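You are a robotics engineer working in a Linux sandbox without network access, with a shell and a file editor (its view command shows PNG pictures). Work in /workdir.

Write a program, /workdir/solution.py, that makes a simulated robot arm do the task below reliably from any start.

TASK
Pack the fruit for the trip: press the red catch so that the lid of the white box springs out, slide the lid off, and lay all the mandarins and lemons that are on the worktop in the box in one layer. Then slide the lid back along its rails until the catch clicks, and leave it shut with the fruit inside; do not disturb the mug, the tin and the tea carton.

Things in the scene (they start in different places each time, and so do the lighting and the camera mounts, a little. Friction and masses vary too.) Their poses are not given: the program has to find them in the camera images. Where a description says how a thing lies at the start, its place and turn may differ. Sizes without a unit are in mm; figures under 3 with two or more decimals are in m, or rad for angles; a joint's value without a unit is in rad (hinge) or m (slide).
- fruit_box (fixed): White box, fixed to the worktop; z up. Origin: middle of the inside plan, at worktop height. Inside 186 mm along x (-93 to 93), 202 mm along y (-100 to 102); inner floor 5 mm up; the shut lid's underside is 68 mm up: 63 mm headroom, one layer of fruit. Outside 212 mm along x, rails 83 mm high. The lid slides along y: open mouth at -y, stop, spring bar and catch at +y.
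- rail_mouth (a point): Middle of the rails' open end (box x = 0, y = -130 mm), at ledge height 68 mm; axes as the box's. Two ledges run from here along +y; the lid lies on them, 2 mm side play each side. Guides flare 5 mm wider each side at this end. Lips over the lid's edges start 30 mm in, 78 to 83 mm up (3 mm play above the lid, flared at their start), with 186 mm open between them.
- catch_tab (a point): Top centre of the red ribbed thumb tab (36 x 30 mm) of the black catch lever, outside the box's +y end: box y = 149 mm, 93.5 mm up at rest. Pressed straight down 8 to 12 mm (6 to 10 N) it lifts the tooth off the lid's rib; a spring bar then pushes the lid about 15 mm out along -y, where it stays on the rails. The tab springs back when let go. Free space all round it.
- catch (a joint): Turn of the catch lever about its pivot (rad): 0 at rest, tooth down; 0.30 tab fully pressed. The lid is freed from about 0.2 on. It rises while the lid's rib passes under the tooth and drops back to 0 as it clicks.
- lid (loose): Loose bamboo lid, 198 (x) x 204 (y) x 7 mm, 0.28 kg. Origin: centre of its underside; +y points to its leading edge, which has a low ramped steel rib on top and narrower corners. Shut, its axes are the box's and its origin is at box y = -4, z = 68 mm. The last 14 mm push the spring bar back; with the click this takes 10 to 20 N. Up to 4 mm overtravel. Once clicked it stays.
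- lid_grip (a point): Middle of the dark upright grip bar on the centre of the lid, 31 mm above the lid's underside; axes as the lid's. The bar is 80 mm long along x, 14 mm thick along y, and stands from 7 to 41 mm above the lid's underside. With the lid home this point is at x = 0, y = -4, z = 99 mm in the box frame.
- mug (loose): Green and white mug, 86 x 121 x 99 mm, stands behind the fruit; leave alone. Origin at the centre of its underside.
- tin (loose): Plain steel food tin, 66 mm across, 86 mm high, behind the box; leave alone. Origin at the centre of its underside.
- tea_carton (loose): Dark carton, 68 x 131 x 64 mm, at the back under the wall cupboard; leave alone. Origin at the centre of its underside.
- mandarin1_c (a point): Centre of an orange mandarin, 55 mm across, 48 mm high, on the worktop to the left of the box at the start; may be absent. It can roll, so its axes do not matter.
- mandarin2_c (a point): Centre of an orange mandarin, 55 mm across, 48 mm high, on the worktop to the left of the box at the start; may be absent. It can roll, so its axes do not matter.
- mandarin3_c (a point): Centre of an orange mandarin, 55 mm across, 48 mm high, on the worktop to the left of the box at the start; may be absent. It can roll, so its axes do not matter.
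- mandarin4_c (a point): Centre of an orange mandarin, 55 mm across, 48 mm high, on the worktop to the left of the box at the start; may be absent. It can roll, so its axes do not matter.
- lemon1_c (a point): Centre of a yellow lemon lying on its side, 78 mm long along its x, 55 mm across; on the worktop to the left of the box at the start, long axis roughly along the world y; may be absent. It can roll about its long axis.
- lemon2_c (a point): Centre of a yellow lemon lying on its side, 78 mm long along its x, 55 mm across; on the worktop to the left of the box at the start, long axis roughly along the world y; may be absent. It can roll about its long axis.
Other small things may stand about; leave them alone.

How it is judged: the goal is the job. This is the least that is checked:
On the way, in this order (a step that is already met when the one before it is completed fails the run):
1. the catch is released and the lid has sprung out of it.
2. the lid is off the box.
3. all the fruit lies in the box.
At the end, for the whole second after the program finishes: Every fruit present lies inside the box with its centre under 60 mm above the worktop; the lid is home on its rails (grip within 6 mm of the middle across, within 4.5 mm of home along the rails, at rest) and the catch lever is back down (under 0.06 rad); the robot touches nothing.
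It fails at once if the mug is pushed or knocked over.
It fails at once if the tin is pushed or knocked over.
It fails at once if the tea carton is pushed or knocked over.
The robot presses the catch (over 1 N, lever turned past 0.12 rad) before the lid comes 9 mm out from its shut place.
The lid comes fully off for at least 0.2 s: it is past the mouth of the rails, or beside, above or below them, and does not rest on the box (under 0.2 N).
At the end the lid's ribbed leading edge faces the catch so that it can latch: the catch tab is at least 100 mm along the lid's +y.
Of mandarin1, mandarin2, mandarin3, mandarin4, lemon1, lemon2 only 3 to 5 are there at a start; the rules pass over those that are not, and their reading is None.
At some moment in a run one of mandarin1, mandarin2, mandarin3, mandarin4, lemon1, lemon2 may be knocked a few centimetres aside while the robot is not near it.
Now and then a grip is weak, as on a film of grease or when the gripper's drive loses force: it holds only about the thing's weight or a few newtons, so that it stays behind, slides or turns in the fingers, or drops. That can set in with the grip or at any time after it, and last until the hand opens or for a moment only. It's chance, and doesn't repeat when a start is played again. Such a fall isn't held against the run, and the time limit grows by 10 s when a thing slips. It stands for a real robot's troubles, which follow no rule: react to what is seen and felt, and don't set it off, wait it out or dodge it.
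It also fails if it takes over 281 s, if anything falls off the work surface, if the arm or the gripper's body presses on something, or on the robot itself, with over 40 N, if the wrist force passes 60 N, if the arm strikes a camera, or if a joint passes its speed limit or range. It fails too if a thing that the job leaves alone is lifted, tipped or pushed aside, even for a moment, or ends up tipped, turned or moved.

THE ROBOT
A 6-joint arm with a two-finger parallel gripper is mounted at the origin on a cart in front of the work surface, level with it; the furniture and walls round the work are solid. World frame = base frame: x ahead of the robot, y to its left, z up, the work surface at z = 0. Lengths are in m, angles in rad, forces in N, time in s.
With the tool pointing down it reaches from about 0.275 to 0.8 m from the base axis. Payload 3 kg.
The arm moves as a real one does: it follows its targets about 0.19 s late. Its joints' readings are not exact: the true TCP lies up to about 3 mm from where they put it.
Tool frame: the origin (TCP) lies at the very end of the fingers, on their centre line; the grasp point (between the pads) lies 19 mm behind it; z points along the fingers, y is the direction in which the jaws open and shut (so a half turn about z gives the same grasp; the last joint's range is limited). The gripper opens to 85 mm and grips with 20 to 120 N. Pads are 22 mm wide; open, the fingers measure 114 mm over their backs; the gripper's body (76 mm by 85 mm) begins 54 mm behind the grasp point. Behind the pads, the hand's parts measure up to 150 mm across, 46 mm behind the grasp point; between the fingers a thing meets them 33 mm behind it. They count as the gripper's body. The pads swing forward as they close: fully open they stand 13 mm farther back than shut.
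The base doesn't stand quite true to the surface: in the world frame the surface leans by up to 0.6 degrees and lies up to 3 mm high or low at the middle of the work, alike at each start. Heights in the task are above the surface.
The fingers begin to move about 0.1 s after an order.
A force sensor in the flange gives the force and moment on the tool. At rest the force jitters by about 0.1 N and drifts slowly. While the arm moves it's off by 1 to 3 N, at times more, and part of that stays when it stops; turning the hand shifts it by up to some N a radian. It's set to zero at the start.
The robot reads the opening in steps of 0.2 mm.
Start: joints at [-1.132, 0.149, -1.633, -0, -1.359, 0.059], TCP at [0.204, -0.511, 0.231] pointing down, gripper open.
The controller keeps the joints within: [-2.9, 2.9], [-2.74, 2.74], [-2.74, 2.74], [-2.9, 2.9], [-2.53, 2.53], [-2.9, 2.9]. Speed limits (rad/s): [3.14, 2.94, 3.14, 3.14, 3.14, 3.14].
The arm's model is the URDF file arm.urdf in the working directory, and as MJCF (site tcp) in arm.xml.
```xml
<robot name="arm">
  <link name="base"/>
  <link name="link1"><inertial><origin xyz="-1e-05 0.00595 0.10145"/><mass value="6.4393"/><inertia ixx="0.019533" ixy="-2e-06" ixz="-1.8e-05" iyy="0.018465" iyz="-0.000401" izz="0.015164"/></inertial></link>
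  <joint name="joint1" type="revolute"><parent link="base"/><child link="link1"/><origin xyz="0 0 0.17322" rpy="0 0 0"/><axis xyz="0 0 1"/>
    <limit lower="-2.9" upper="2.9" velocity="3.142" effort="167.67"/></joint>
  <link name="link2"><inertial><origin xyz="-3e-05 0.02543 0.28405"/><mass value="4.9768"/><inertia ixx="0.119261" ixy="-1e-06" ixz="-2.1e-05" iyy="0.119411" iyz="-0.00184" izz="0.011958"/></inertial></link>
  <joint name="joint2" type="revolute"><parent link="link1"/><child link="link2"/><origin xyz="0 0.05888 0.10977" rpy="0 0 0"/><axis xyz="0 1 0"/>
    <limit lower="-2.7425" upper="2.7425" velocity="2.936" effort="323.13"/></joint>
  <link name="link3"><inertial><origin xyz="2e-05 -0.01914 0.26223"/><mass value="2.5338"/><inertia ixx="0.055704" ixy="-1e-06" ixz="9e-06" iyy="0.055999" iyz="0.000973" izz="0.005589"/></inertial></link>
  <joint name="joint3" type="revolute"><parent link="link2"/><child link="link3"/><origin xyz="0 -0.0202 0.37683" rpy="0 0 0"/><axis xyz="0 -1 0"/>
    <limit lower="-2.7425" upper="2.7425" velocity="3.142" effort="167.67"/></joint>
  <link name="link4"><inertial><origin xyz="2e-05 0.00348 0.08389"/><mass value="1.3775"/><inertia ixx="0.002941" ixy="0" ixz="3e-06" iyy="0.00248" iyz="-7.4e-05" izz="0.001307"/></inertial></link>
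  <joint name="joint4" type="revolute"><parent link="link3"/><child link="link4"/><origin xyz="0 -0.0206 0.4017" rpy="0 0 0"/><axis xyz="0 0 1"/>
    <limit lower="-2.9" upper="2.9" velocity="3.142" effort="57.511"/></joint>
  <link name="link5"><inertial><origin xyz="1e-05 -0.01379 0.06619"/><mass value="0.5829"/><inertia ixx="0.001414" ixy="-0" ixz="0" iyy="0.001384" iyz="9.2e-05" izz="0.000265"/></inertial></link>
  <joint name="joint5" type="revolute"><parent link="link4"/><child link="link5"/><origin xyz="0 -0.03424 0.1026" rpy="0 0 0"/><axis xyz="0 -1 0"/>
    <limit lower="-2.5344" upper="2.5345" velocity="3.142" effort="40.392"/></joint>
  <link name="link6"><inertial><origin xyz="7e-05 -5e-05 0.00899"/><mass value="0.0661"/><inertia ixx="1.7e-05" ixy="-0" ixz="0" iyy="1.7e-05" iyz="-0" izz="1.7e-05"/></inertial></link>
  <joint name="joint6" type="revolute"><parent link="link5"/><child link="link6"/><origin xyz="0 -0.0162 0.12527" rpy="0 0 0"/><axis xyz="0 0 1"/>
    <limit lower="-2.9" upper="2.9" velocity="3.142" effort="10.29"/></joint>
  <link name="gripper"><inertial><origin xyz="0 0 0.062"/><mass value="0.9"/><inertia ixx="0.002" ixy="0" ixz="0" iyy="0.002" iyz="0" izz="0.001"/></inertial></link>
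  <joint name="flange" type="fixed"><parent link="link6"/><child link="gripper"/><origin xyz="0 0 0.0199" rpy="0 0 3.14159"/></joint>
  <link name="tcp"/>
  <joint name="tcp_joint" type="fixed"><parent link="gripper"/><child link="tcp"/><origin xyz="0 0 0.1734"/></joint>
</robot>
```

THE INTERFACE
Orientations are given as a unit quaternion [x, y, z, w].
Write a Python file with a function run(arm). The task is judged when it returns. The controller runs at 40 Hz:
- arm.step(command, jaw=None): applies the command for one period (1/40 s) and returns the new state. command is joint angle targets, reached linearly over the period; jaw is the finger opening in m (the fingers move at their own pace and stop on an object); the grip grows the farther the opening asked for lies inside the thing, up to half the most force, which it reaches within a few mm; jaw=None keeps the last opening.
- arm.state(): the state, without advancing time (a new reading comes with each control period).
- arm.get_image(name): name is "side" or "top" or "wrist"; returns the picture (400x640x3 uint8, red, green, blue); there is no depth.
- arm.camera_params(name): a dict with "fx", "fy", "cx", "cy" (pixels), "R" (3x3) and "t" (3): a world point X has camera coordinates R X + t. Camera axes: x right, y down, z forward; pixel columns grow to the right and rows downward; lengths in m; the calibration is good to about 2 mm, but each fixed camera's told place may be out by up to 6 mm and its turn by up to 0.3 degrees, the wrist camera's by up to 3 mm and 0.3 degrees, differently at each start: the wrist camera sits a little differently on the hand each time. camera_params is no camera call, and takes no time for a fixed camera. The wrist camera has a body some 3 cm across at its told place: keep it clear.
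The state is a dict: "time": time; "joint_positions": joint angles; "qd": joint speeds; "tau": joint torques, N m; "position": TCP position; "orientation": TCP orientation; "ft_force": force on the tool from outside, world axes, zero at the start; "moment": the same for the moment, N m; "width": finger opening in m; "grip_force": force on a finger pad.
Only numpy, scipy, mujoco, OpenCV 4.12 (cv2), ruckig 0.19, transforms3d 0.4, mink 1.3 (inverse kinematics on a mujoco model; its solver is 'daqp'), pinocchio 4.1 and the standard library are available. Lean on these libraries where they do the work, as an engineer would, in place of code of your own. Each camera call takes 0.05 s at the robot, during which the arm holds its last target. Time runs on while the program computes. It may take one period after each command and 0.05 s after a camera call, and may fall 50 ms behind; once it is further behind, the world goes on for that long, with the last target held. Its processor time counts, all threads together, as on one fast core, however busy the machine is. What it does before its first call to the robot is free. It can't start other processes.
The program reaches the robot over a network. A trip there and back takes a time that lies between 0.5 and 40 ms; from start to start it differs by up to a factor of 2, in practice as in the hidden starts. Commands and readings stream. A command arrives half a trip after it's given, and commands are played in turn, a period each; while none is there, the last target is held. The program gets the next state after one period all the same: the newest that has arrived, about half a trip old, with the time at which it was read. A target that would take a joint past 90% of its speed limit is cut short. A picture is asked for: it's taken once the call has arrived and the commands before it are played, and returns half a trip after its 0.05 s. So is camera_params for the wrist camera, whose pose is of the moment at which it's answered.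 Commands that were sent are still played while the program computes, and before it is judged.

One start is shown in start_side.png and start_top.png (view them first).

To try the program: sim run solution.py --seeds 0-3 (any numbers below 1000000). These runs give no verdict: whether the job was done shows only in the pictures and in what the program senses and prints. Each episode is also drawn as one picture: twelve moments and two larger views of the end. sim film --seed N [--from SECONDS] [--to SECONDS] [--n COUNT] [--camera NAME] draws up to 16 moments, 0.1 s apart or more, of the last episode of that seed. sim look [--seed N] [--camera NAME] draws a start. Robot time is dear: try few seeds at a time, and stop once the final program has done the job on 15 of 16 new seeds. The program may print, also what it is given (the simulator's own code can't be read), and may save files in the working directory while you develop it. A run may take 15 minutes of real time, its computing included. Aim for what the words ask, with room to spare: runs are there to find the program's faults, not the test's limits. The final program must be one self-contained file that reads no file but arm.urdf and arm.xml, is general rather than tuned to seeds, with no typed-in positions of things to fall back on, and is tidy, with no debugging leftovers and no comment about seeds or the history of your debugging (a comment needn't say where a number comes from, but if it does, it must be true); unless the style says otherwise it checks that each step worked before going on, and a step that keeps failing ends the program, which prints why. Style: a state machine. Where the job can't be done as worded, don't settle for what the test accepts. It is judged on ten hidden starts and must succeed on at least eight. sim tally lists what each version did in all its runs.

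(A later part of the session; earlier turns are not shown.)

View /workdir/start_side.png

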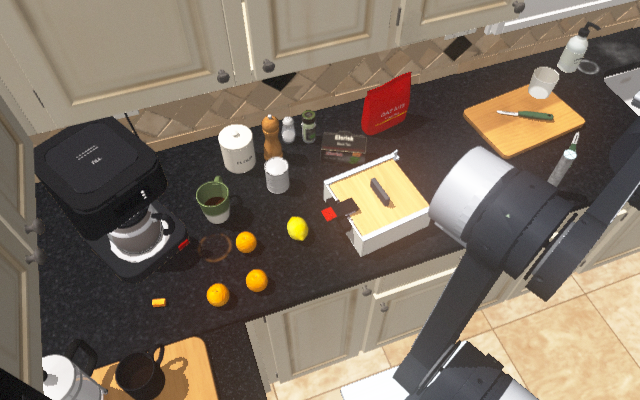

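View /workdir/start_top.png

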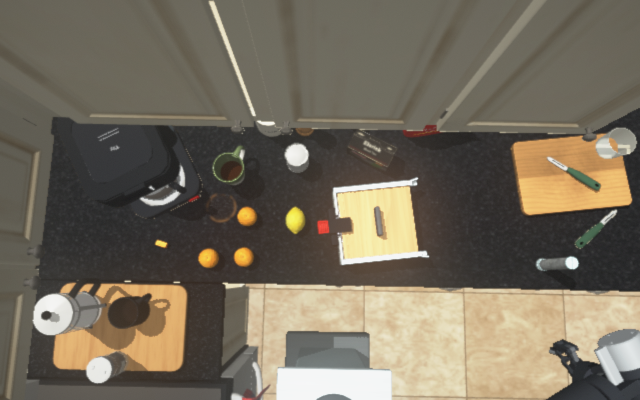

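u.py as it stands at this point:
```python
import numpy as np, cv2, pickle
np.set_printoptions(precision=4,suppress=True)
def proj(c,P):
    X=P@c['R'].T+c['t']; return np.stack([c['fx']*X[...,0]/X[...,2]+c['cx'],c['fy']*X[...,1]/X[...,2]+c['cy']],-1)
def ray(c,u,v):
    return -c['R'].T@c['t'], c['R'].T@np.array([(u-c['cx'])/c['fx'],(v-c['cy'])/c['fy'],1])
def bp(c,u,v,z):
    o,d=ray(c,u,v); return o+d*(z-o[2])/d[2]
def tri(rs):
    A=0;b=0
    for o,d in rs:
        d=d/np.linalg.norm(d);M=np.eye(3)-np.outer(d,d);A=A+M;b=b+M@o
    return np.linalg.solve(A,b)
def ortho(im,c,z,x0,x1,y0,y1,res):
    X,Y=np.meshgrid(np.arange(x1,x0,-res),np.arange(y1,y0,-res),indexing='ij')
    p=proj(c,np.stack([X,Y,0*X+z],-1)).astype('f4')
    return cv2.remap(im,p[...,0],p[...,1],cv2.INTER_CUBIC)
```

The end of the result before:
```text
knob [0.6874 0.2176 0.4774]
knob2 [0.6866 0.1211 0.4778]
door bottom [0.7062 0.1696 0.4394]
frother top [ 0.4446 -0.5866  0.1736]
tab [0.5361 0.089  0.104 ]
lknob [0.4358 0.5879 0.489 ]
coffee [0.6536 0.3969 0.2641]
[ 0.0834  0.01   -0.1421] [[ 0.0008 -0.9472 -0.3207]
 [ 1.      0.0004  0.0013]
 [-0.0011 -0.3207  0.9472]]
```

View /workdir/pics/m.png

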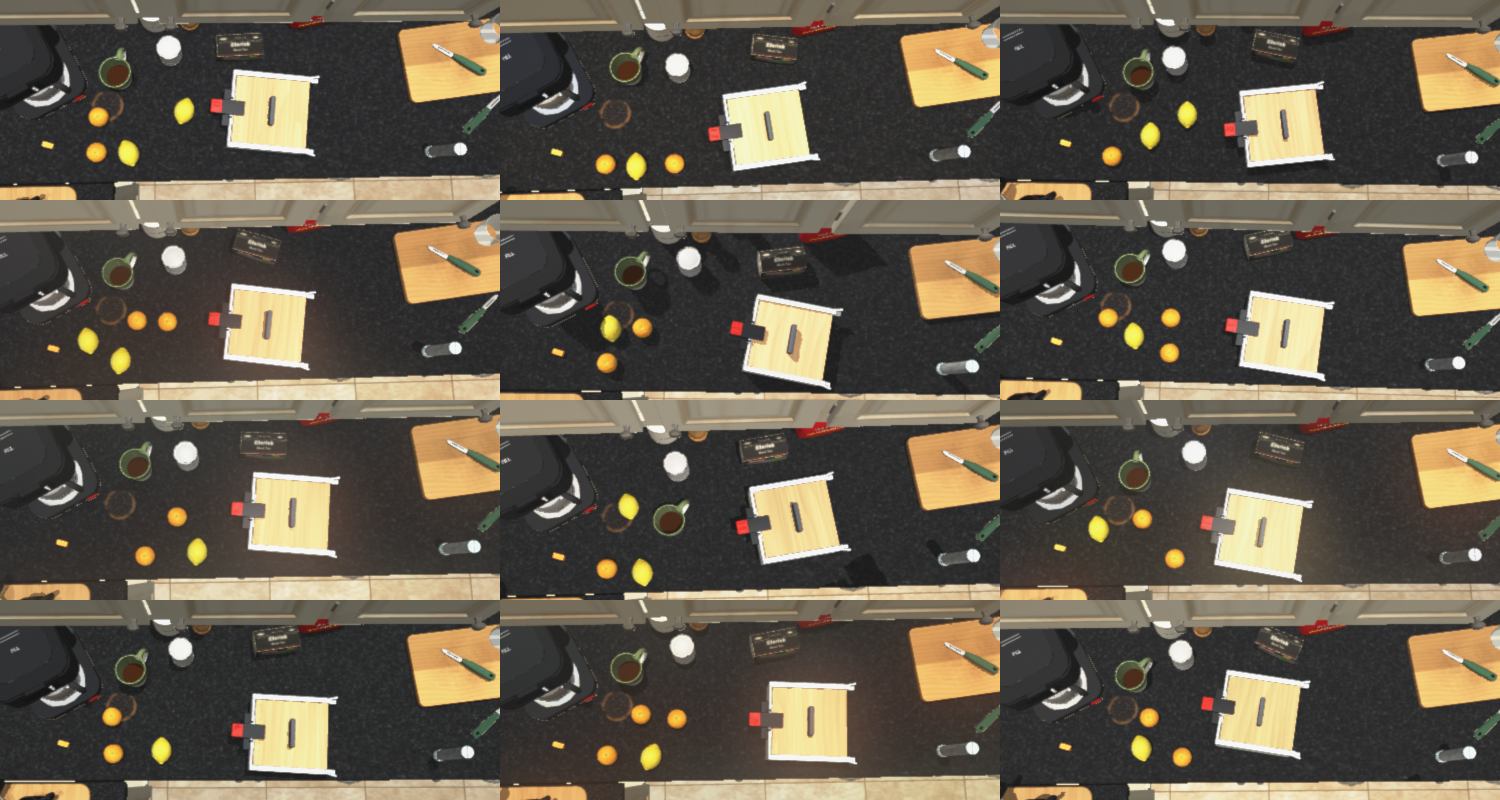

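```bash
cd /workdir; cat > mo.py <<'E'
import numpy as np, cv2, pickle, mujoco, mink, ruckig
from scipy.spatial.transform import Rotation
DT=1/40
DOWN=np.diag([1.,-1,-1])
def rz(a): return Rotation.from_euler('z',a).as_matrix()
class Hand:
    def __init__(s,arm):
        s.m=mujoco.MjModel.from_xml_path('arm.xml'); s.c=mink.Configuration(s.m)
        s.t=mink.FrameTask('tcp','site',1.,.3); s.arm=arm
        s.s=arm.state(); s.c.update(s.s['joint_positions'])
        T=s.c.get_transform_frame_to_world('tcp','site').as_matrix()
        s.p=np.r_[T[:3,3],Rotation.from_matrix(T[:3,:3]@DOWN).as_euler('ZYX')]; s.log=[]; s.shots=[]
    def go(s,p,jaw=None):
        s.p=np.array(p);R=Rotation.from_euler('ZYX',p[3:]).as_matrix()@DOWN
        s.t.set_target(mink.SE3.from_rotation_and_translation(mink.SO3.from_matrix(R),s.p[:3]))
        for _ in range(2): s.c.integrate_inplace(mink.solve_ik(s.c,[s.t],DT,'daqp',damping=1e-8),DT)
        s.s=s.arm.step(s.c.q.copy(),jaw); t=s.s
        s.log.append(np.r_[t['time'],s.p[:3],t['position'],t['ft_force'],t['moment'],t['width'],t['grip_force']])
    def wait(s,T,jaw=None):
        for _ in range(int(T/DT)): s.go(s.p,jaw)
    def move(s,p,v=.25,stop=None):
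        p=np.r_[p,np.zeros(6-len(p))]
        i=ruckig.InputParameter(6);i.current_position=s.p.tolist();i.target_position=p.tolist()
        i.max_velocity=[v]*3+[1.2]*3;i.max_acceleration=[.7]*3+[3]*3;i.max_jerk=[4]*3+[15]*3;i.synchronization=ruckig.Synchronization.Phase
        tr=ruckig.Trajectory(6);ruckig.Ruckig(6).calculate(i,tr)
        for t in np.arange(DT,tr.duration+DT,DT):
            s.go(tr.at_time(min(t,tr.duration))[0])
            if stop and stop(s.s): return True
    def shot(s,tag,names=('wrist',)):
        s.wait(.6)
        for n in names: s.shots.append((tag,n,s.arm.get_image(n),s.arm.camera_params(n),s.arm.state()))
def bp(c,u,v,z):
    o,d=-c['R'].T@c['t'], c['R'].T@np.array([(u-c['cx'])/c['fx'],(v-c['cy'])/c['fy'],1]); return o+d*(z-o[2])/d[2]
E
cat mo.py > p1.py; cat >> p1.py <<'E'
def run(arm):
    h=Hand(arm); h.shot('start',('top','side','wrist'))
    c=arm.camera_params('top'); tab=bp(c,298.3,218.3,.0935); bar=bp(c,353,208,.109)
    yaw=np.arctan2(-(tab-bar)[0],(tab-bar)[1]); print(tab,bar,yaw)
    h.move([.42,-.3,.24,-.6])
    for k,(d,a) in enumerate([((-.03,.01),0),((0,.04),-1.4),((0,-.0),1.4)]):
        h.move([bar[0]+d[0],bar[1]+d[1],.22,yaw+a]); h.shot(f'box{k}',('wrist','side','top') if k==0 else ('wrist',))
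    h.move([.46,.26,.22,0]); h.shot('fruit',('wrist','side','top'))
    h.move([.46,.33,.22,1.0]); h.shot('fruit2')
    h.move([*tab[:2],.2,yaw]); h.wait(1,0.);h.move([*tab[:2],.115,yaw]); h.shot('tab')
    f0=h.s['ft_force'][2]
    h.move([*tab[:2],.078,yaw],.006,lambda s:s['ft_force'][2]-f0>11); h.shot('pressed')
    h.move([*tab[:2],.16,yaw],.1); h.wait(.1,.04)
    g=bar+rz(yaw)@[0,-.015,0]
    h.move([*g[:2],.16,yaw]); h.shot('over')
    h.move([*g[:2],.087,yaw],.05); h.shot('around')
    pickle.dump((h.shots,np.array(h.log)),open('d/p1.pkl','wb'))
E
sim run p1.py --seeds 1; python3 -c "
from u import *
S,L=pickle.load(open('d/p1.pkl','rb'))
I=[s[2][...,::-1] for s in S[3:]]; print([s[:2] for s in S[3:]])
I+= [0*I[0]]*(15-len(I))
cv2.imwrite('d/m.png',np.vstack([np.hstack(I[i:i+3]) for i in range(0,15,3)]))
"; python3 -c "import matplotlib"
```

View /workdir/d/m.png

```text
seed 1: ran (32.34 s)
  peaks (forces smoothed over 0.04 s; joint_speed as a share of its limit): {'wrist_N': 18.86, 'joint_speed': 0.53}
  printed:
    [0.53942861 0.0931639  0.0935    ] [ 0.56282339 -0.05513982  0.109     ] 0.1564597751396736
seed 1 drawn, picture: /workdir/pics/film_2_1.png
1 run
[('box0', 'wrist'), ('box0', 'side'), ('box0', 'top'), ('box1', 'wrist'), ('box2', 'wrist'), ('fruit', 'wrist'), ('fruit', 'side'), ('fruit', 'top'), ('fruit2', 'wrist'), ('tab', 'wrist'), ('pressed', 'wrist'), ('over', 'wrist'), ('around', 'wrist')]
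Traceback (most recent call last):
  File "<string>", line 1, in <module>
    import matplotlib
ModuleNotFoundError: No module named 'matplotlib'
```

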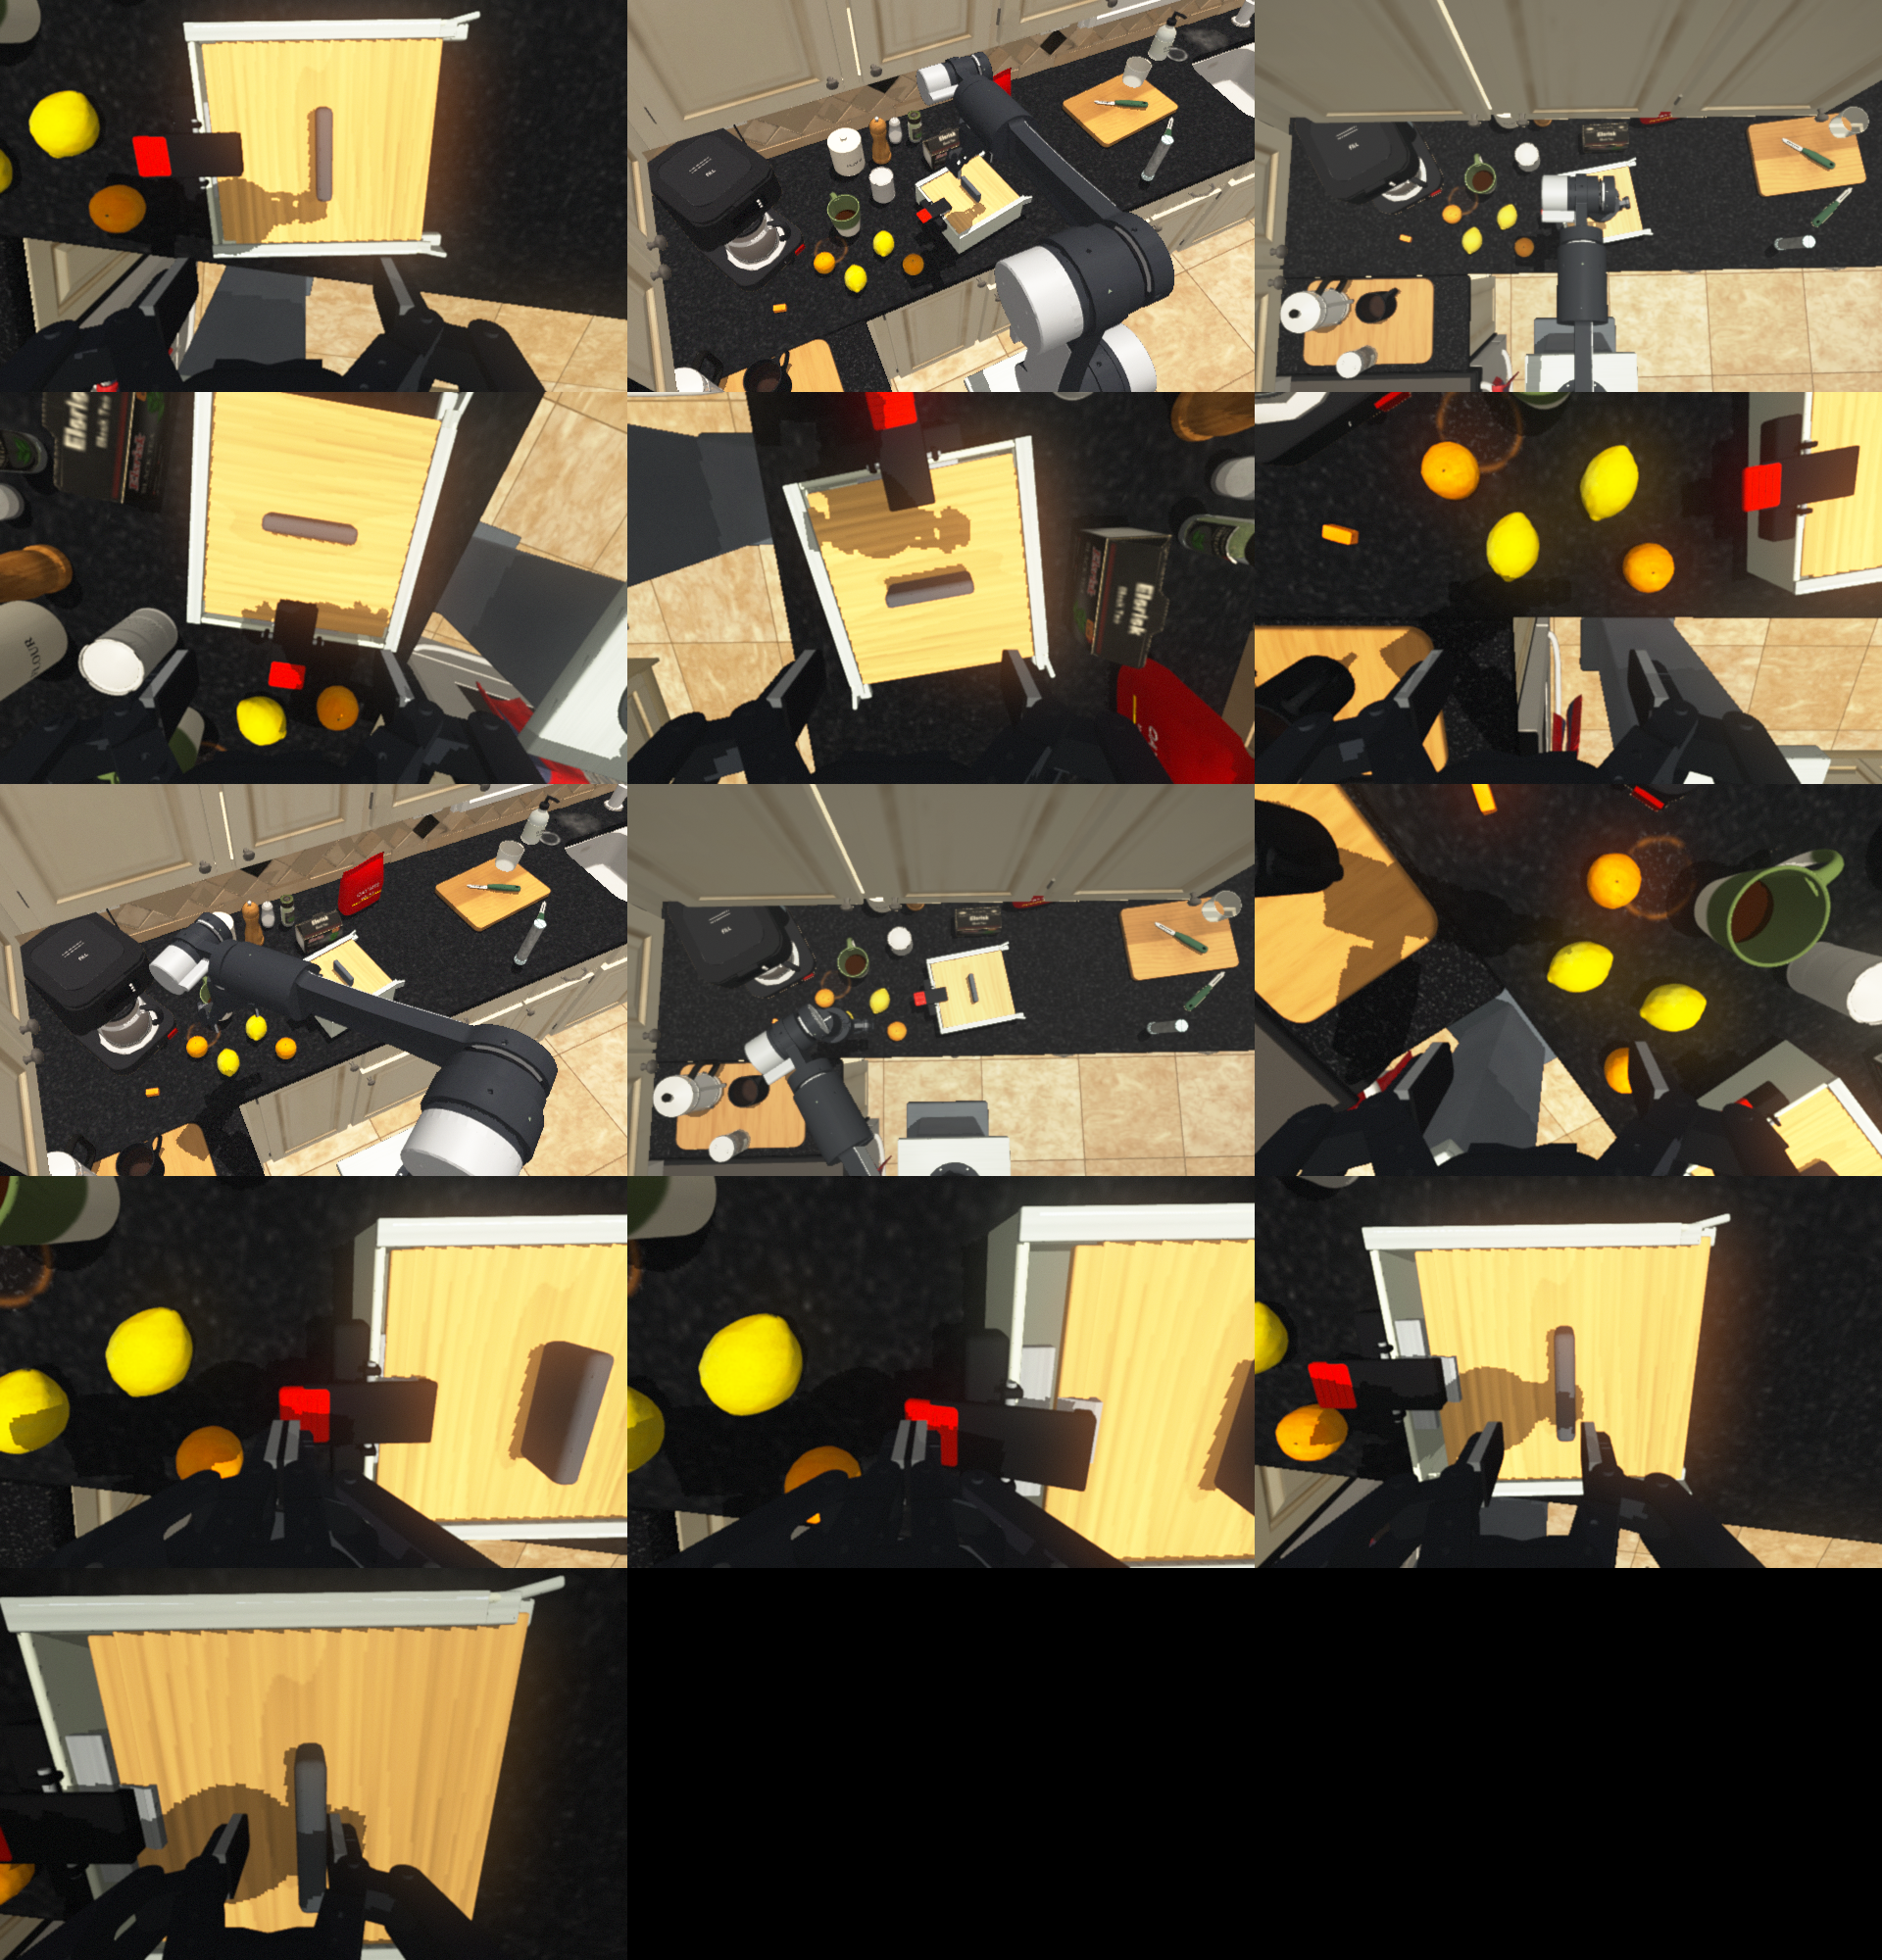

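```bash
cd /workdir; python3 -c "
from u import *
S,L=pickle.load(open('d/p1.pkl','rb'))
t0=S[12][4]['time']
np.set_printoptions(linewidth=200)
print(L[(L[:,0]>t0)&(L[:,0]<t0+7.5)][::6][:,[0,3,6,7,8,9,13,14]])
for s in S: print(s[:2],s[4]['ft_force'],s[4]['moment'],s[4]['position'])
I=[cv2.resize(S[k][2][0:300,110:510,::-1],None,fx=2.4,fy=2.4,interpolation=cv2.INTER_CUBIC) for k in (3,14,6,7)]
cv2.imwrite('d/m.png',np.vstack([np.hstack(I[:2]),np.hstack(I[2:])]))
"
```

View /workdir/d/m.png

```text
[[19.35    0.115   0.1151  1.5629  4.8076  0.2167  0.      0.    ]
 [19.5     0.1142  0.115   1.422   4.6721  0.5082  0.      0.    ]
 [19.65    0.1133  0.1144  1.3932  4.7583  0.3222  0.      0.    ]
 [19.8     0.1124  0.1135  1.4624  4.4525  0.302   0.      0.    ]
 [19.95    0.1115  0.1126  1.3183  4.7933  0.2545  0.      0.    ]
 [20.1     0.1106  0.1117  1.166   4.9079 -0.2327  0.      0.    ]
 [20.25    0.1097  0.1108  1.355   4.8287  0.1222  0.      0.    ]
 [20.4     0.1088  0.1099  1.223   4.8631 -0.0804  0.      0.    ]
 [20.55    0.1079  0.109   1.5543  4.7367  0.216   0.      0.    ]
 [20.7     0.107   0.1081  1.5001  4.6478  0.7567  0.      0.    ]
 [20.85    0.1061  0.1072  1.17    4.5576  0.2795  0.      0.    ]
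 [21.      0.1052  0.1063  1.428   4.9279  0.3847  0.      0.    ]
 [21.15    0.1043  0.1054  1.4915  4.6359 -0.1936  0.      0.    ]
 [21.3     0.1034  0.1045  1.4609  5.0622  0.2871  0.      0.    ]
 [21.45    0.1025  0.1036  1.325   4.9629  0.4576  0.      0.    ]
 [21.6     0.1016  0.1027  1.3437  4.8461  0.381   0.      0.    ]
 [21.75    0.1007  0.1018  1.3985  4.988   0.4407  0.      0.    ]
 [21.9     0.0998  0.1009  1.2693  5.092   0.601   0.      0.    ]
 [22.05    0.0989  0.1     1.51    4.7094  0.1399  0.      0.    ]
 [22.2     0.098   0.0992  1.3191  4.7621  0.4616  0.      0.    ]
 [22.35    0.0971  0.0982  1.403   4.831   0.6669  0.      0.    ]
 [22.5     0.0962  0.0973  1.1515  4.96    0.5911  0.      0.    ]
 [22.65    0.0953  0.0964  1.0468  4.9816  0.4791  0.      0.    ]
 [22.8     0.0944  0.0957  0.2477  6.606   3.0154  0.      1.2694]
 [22.95    0.0935  0.0949  0.0516  8.2935  3.976  -0.      1.5993]
 [23.1     0.0926  0.0939 -0.1918  8.315   3.6126 -0.      1.6446]
 [23.25    0.0917  0.0929  0.0754  8.3758  3.6402 -0.      1.6905]
 [23.4     0.0908  0.092   0.233   8.6499  3.3763 -0.      1.7143]
 [23.55    0.0899  0.0911  0.475   9.0471  3.3963 -0.      1.6435]
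 [23.7     0.089   0.0901  1.5953  5.6497  2.9225 -0.      1.434 ]
 [23.85    0.0881  0.0893  1.6505  5.5038  3.3452 -0.      1.5059]
 [24.      0.0872  0.0884  1.4819  6.5764  3.286  -0.      1.5707]
 [24.15    0.0863  0.0875  1.2412  6.0412  3.3681 -0.      1.613 ]
 [24.3     0.0854  0.0866  1.565   5.7348  3.8028 -0.      1.6336]
 [24.45    0.0845  0.0857  1.42    5.3984  3.7545 -0.      1.6328]
 [24.6     0.0836  0.0848  1.8135  4.7269  3.5795 -0.      1.6138]
 [24.75    0.0827  0.0839  2.2143  4.1184  3.696   0.      1.574 ]
 [24.9     0.0818  0.0833  0.476   5.5002  9.1432 -0.      4.4045]
 [25.05    0.0813  0.083  -1.1431  4.5889 14.8887 -0.      7.0096]
 [25.2     0.0813  0.0829 -1.8379  4.2419 18.1031 -0.      8.4443]
 [25.35    0.0813  0.0829 -2.1706  3.9432 18.6491 -0.      8.7038]
 [25.5     0.0813  0.0828 -2.2774  4.0278 18.7591 -0.      8.772 ]
 [25.725   0.082   0.0828 -2.1818  4.3185 19.0011 -0.      8.7879]
 [25.875   0.0907  0.0828 -2.1404  4.3833 18.9373 -0.      8.7877]
 [26.025   0.1055  0.0834  8.0644  7.2575  6.013  -0.      3.1741]
 [26.175   0.1205  0.0924  3.5467  4.6017  0.5308  0.      0.9377]
 [26.325   0.1355  0.1116  1.8876  5.4172 -0.2703  0.      0.    ]
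 [26.475   0.1504  0.1296  1.4531  5.6131 -0.7263  0.      0.    ]
 [26.625   0.1593  0.1451  1.1049  4.928  -0.4726  0.      0.    ]
 [26.775   0.16    0.1558  1.2658  4.7921  0.496   0.      0.    ]]
('start', 'top') [-0.0675  0.1372 -0.1004] [ 0.0005 -0.0026  0.0019] [ 0.2038 -0.5106  0.2308]
('start', 'side') [-0.0215 -0.0163  0.0364] [ 0.0017 -0.0017  0.0034] [ 0.2038 -0.5106  0.2308]
('start', 'wrist') [-0.2499  0.1284 -0.0486] [ 0.0005 -0.0015 -0.0031] [ 0.2038 -0.5106  0.2308]
('box0', 'wrist') [ 1.0187  5.0489 -0.1868] [0.0253 0.0049 0.085 ] [ 0.5327 -0.0453  0.22  ]
('box0', 'side') [ 0.9344  4.8936 -0.2303] [0.0239 0.0087 0.0903] [ 0.5327 -0.0452  0.22  ]
('box0', 'top') [ 0.9048  4.9786 -0.3475] [0.0254 0.0051 0.0827] [ 0.5327 -0.0452  0.22  ]
('box1', 'wrist') [0.1666 0.0734 0.0916] [ 0.005  -0.0019  0.005 ] [ 0.563  -0.0151  0.22  ]
('box2', 'wrist') [-2.8282  7.5457  0.1868] [0.041  0.0158 0.0838] [ 0.5628 -0.0551  0.22  ]
('fruit', 'wrist') [1.5359 3.9457 0.0915] [ 0.0171 -0.0074  0.0746] [0.4599 0.2597 0.22  ]
('fruit', 'side') [1.8207 4.0834 0.0822] [ 0.0112 -0.0118  0.0726] [0.4599 0.2598 0.22  ]
('fruit', 'top') [ 1.5957  3.9838 -0.0089] [ 0.0221 -0.006   0.067 ] [0.4599 0.2599 0.22  ]
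('fruit2', 'wrist') [-1.2674  6.991  -0.1703] [0.0334 0.0047 0.0956] [0.4601 0.3301 0.22  ]
('tab', 'wrist') [1.4864 4.5711 0.2249] [ 0.0189 -0.0057  0.0831] [0.5395 0.0932 0.1152]
('pressed', 'wrist') [-2.2067  4.1079 18.798 ] [-0.2601  0.6852  0.0581] [0.5398 0.093  0.0828]
('over', 'wrist') [ 1.55    4.8657 -0.1917] [ 0.0242 -0.0047  0.0855] [ 0.5652 -0.07    0.1601]
('around', 'wrist') [1.3358 5.005  0.2105] [ 0.0237 -0.0149  0.09  ] [ 0.5652 -0.0698  0.087 ]
```

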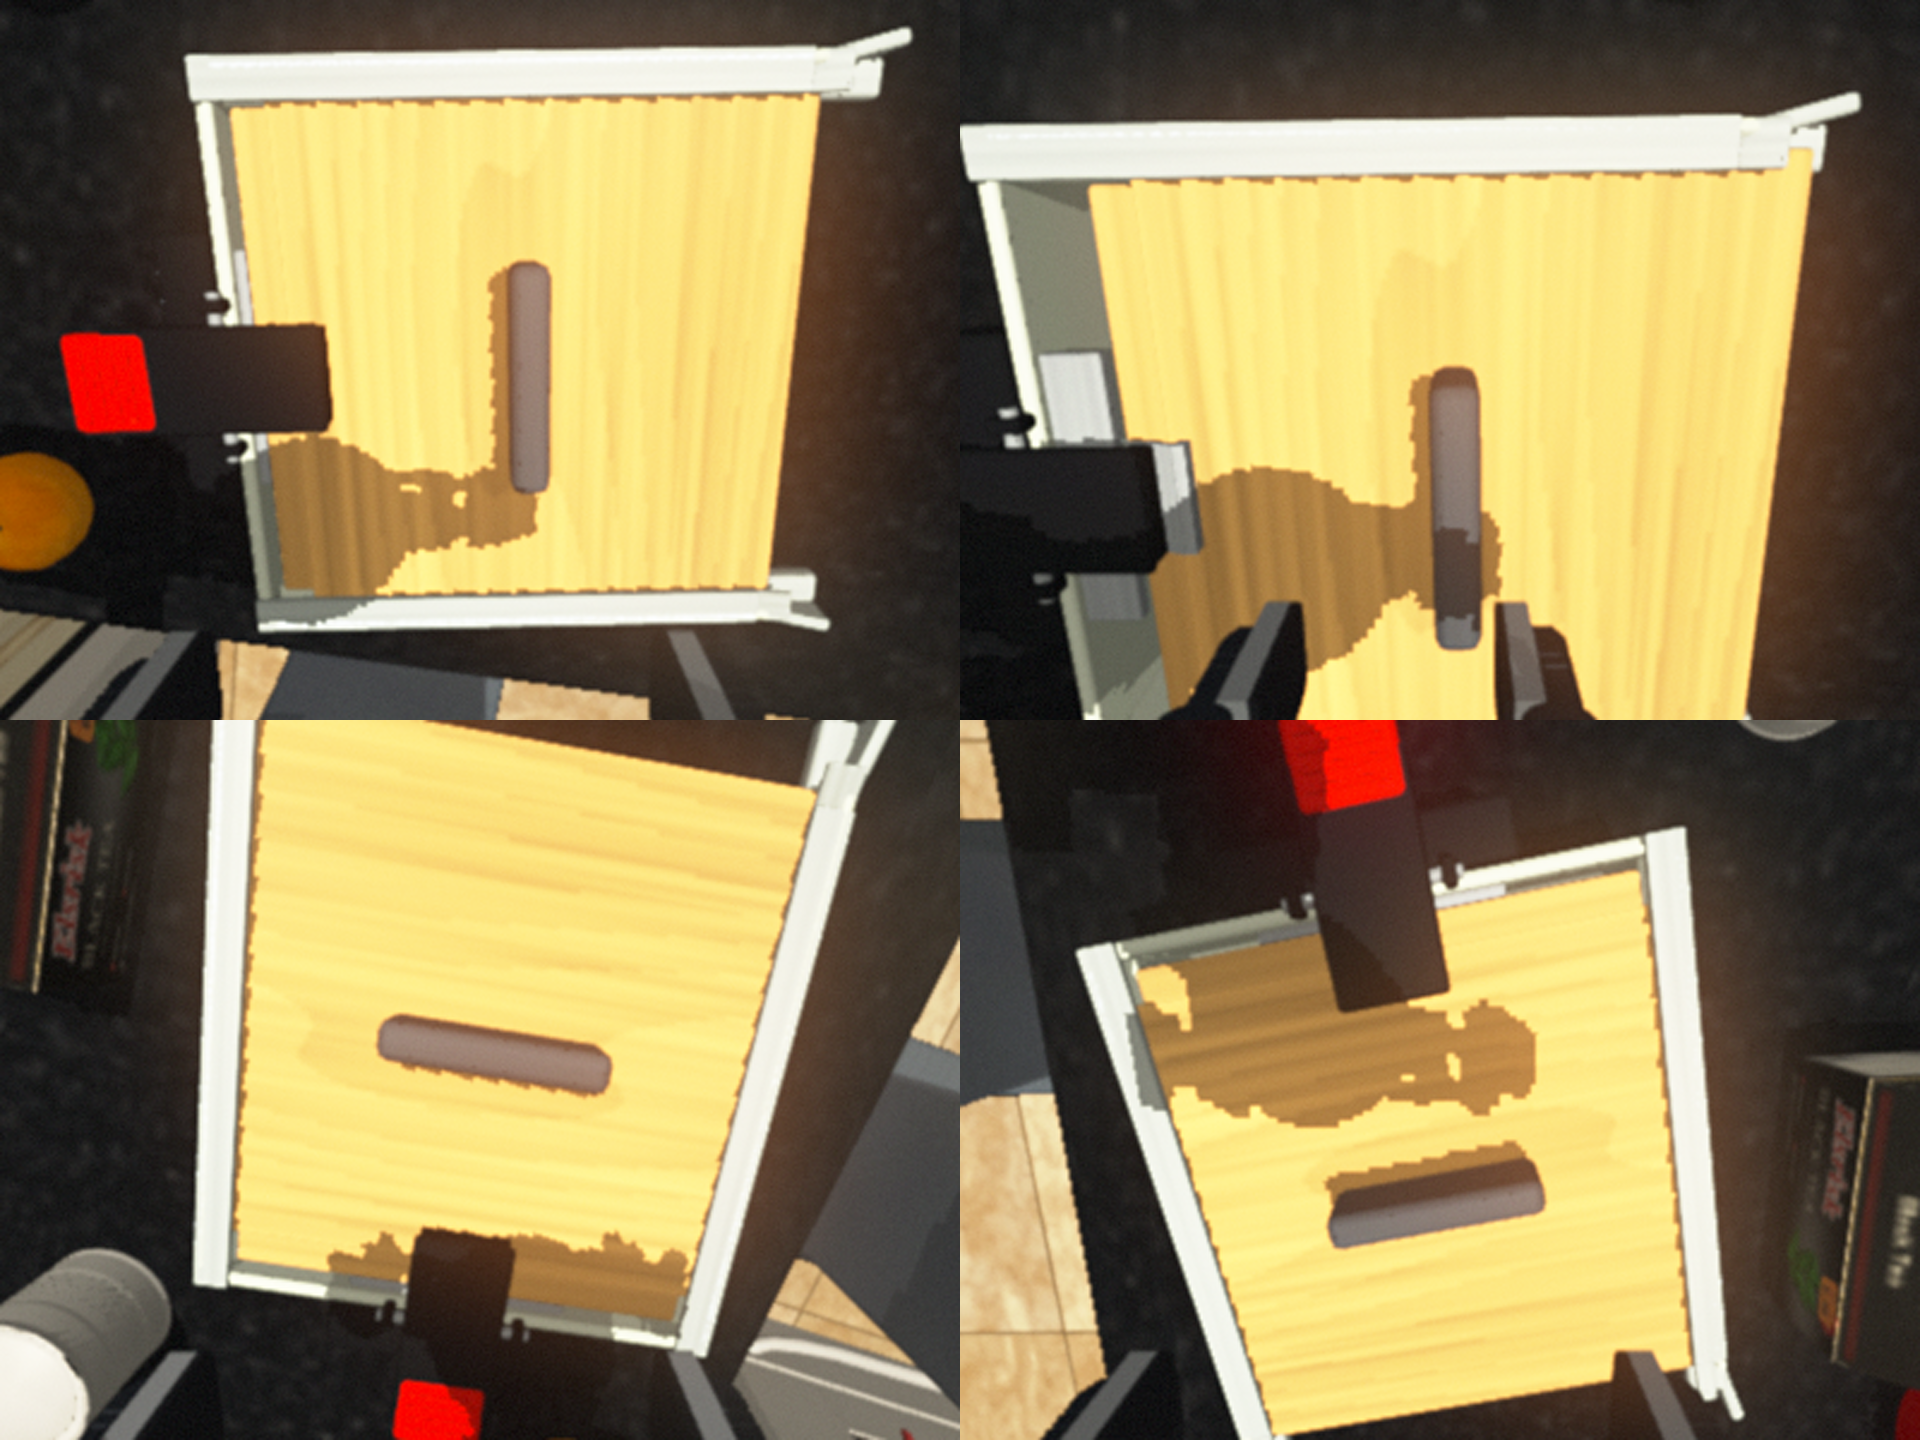

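```bash
cd /workdir; cat > vis.py <<'E'
import cv2
import numpy as np
from scipy import ndimage
from scipy.optimize import least_squares
from scipy.spatial.transform import Rotation

MM = 1e-3

def matrix(pose):
    """Homogeneous matrix of a pose (x, y, z, yaw, pitch, roll)."""
    T = np.eye(4)
    T[:3, :3] = Rotation.from_euler("ZYX", pose[3:]).as_matrix()
    T[:3, 3] = pose[:3]
    return T

def pose_of(T):
    return np.r_[T[:3, 3], Rotation.from_matrix(T[:3, :3]).as_euler("ZYX")]

def apply(T, points):
    return np.asarray(points) @ T[:3, :3].T + T[:3, 3]

class View:
    def __init__(self, image, params):
        self.image = image
        self.focal = np.array([params["fx"], params["fy"]])
        self.centre = np.array([params["cx"], params["cy"]])
        self.T = np.eye(4)
        self.T[:3, :3], self.T[:3, 3] = params["R"], params["t"]
        r, g, b = cv2.split(image.astype(np.float32))
        self.channels = {"white": b, "wood": r - b, "red": r - g}
    def project(self, points, T=np.eye(4)):
        X = apply(self.T @ T, points)
        return X[..., :2] / X[..., 2:] * self.focal + self.centre

def edge(channel, a, b, heights, normal, step=6):
    n = max(2, int(np.hypot(*np.subtract(b, a)) / step) + 1)
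    xy = np.linspace(a, b, n)
    return [(channel, np.r_[p, heights[0]] * MM, np.r_[p, heights[1]] * MM, np.r_[normal, 0]) for p in xy]

def outline(*edges):
    return tuple(np.array(c) for c in zip(*sum(edges, [])))

def match(view, model, T, reach):
    channel, low, high, normal = model
    a, b = view.project(low, T), view.project(high, T)
    along = view.project(high + np.cross([0, 0, MM], normal), T) - b
    n = along[:, ::-1] * [1, -1] / np.linalg.norm(along, axis=1)[:, None]
    n *= np.sign(np.sum(n * (view.project(high + MM * normal, T) - b), 1))[:, None]
    lower = (np.sum((a - b) * n, 1) > 0)[:, None]
    points, pixels = np.where(lower, low, high), np.where(lower, a, b)
    steps = np.arange(-reach - 2, reach + 2.1, 0.5)
    grid = (pixels[:, None] + steps[:, None] * n[:, None]).astype(np.float32)
    profile = np.zeros(grid.shape[:2], np.float32)
    for name in set(channel):
        k = channel == name
        profile[k] = cv2.remap(view.channels[name], grid[k], None, cv2.INTER_LINEAR)
    fall = -ndimage.gaussian_filter1d(profile, 1.5, axis=1, order=1)
    i = fall[:, 3:-3].argmax(1) + 3
    l, c, r = (fall[np.arange(len(i)), i + d] for d in (-1, 0, 1))
    offset = steps[i] + 0.25 * (r - l) / np.maximum(2 * c - l - r, 1e-6)
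    ok = (c > 4) & (c >= l) & (c >= r) & np.all((grid > 0) & (grid < [639, 399]), axis=(1, 2))
    return points[ok], (pixels + offset[:, None] * n)[ok], n[ok], ok, offset
E
cat > t1.py <<'E'
from u import *
from vis import *
import time,copy
S,L=pickle.load(open('d/p1.pkl','rb'))
for s in S:
    if s[1]=='wrist':
        R=Rotation.from_quat(s[4]['orientation']).as_matrix();W=s[3]
        print(s[0],1000*R.T@(-W['R'].T@W['t']-s[4]['position']),Rotation.from_matrix(R.T@W['R'].T).as_rotvec())
E=[]
for s in (-1,1):
    E+=[edge('white',(s*106,-90),(s*106,100),(83,83),(s,0)),edge('white',(s*93,-90),(s*93,70),(78,83),(-s,0)),
        edge('white',(s*96,110),(s*103,110),(83,83),(0,1),2),
        edge('red',(s*18,139),(s*18,159),(91,93),(s,0),4),edge('red',(-13,149+s*15),(13,149+s*15),(91,93),(0,s),4)]
M=outline(*E)
def fit(vs,M,pose,mount=True):
    x=np.r_[pose,np.zeros(6)]
    def cor(v,x):
        w=copy.copy(v); w.T=matrix(x[6:])@v.T; return w
    for reach in (12,6,3,2):
        m=[match(cor(v,x),M,matrix(x[:6]),reach) for v in vs]
        f=lambda x:np.concatenate([np.sum((cor(v,x).project(a[0],matrix(x[:6]))-a[1])*a[2],1) for v,a in zip(vs,m)]+[x[6:]/([.002]*3+[.003]*3)*(.5 if mount else 100)])
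        r=least_squares(f,x,loss='soft_l1',f_scale=.5,x_scale=.001,max_nfev=15);x=r.x
    print(x[:3]*1000,np.degrees(x[3:6]),x[6:9]*1000,np.degrees(x[9:]),np.std(r.fun))
    for v in vs:
        a=match(cor(v,x),M,matrix(x[:6]),4);i=0;o=[]
        for e in E:
            k=a[3][i:i+len(e)];o.append(np.median(a[4][i:i+len(e)][k]) if k.any() else np.nan);i+=len(e)
        print('   ',np.round(o,2))
    return x
if __name__=='__main__':
  V=[View(*S[k][2:4]) for k in (3,6,7,11,14,15)]
  p=[.562,-.051,0,.156,0,0]
  t=time.time();x=fit(V[:3],M,p);print(time.time()-t)
  for v in V[:3]: fit([v],M,p,False)
  fit(V[:3]+V[4:],M,x[:6])
E
python3 t1.py
```

```text
start [  83.3778   10.035  -142.0793] [-0.2572 -0.2552  1.555 ]
box0 [  83.3761   10.0353 -142.0742] [-0.2572 -0.2552  1.555 ]
box1 [  83.3754   10.0324 -142.0857] [-0.2572 -0.2552  1.555 ]
box2 [  83.3854   10.0348 -142.0787] [-0.2572 -0.2552  1.555 ]
fruit [  83.3833   10.0507 -142.0863] [-0.2572 -0.2552  1.555 ]
fruit2 [  83.3815   10.0361 -142.0877] [-0.2572 -0.2552  1.555 ]
tab [  83.3805   10.034  -142.0903] [-0.2572 -0.2552  1.555 ]
pressed [  83.3815   10.0366 -142.0835] [-0.2572 -0.2552  1.555 ]
over [  83.3816   10.0376 -142.0858] [-0.2572 -0.2552  1.555 ]
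around [  83.3783   10.0368 -142.0757] [-0.2572 -0.2552  1.555 ]
[566.3624 -62.2715   3.8338] [ 9.8431  0.4075 -0.149 ] [-1.2354  0.1028  0.056 ] [-0.0339 -0.1154 -0.024 ] 0.42520168075723147
    [-0.55 -0.92 -0.13 -0.64 -1.13 -0.28 -0.34 -0.1  -0.51 -1.27]
    [-0.47 -0.96 -1.44 -0.85 -1.24 -0.43 -0.84  0.05 -0.28 -0.62]
    [-0.36 -0.89 -0.33 -0.69 -0.79 -0.31 -0.6  -0.25 -1.16   nan]
0.1759035587310791
[565.6751 -60.4815   3.6544] [ 9.8508  0.5368 -0.1443] [-0. -0. -0.] [-0. -0. -0.] 0.4715368535987112
    [-0.56 -0.9  -0.1  -0.52 -1.28 -0.2  -0.39  0.06 -0.6  -1.03]
[568.3116 -61.4603   3.7847] [9.8428 0.1587 0.0768] [ 0. -0.  0.] [ 0. -0.  0.] 0.4076977287134817
    [-0.44 -0.95 -1.04 -0.98 -1.34 -0.47 -0.83  0.11 -0.21 -0.61]
[  842.5871 -1830.8887     9.6303] [11.6284  1.8142  1.9083] [-0.  0.  0.] [ 0.  0. -0.] 8.961620033057049e-11
    [nan nan nan nan nan nan nan nan nan nan]
[566.0535 -61.8761   3.4179] [9.9845 0.8045 0.0158] [-1.9924 -0.8053 -0.2665] [ 0.1708 -0.0064 -0.237 ] 0.5281191622063759
    [-0.83 -0.71 -0.79 -0.19 -0.96 -0.29 -0.33  0.12 -1.06 -1.52]
    [-0.45 -1.04 -2.38 -0.2  -0.72 -0.34 -0.96  0.12 -0.85 -1.25]
    [-0.41 -0.8  -0.64 -0.37 -0.57 -0.22 -0.61 -0.39 -1.48   nan]
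    [-1.85 -1.4    nan -2.06 -0.66 -0.14 -0.04 -0.2  -0.91 -4.5 ]
    [  nan -1.46   nan -3.74 -0.25 -0.47 -0.64   nan   nan   nan]
```

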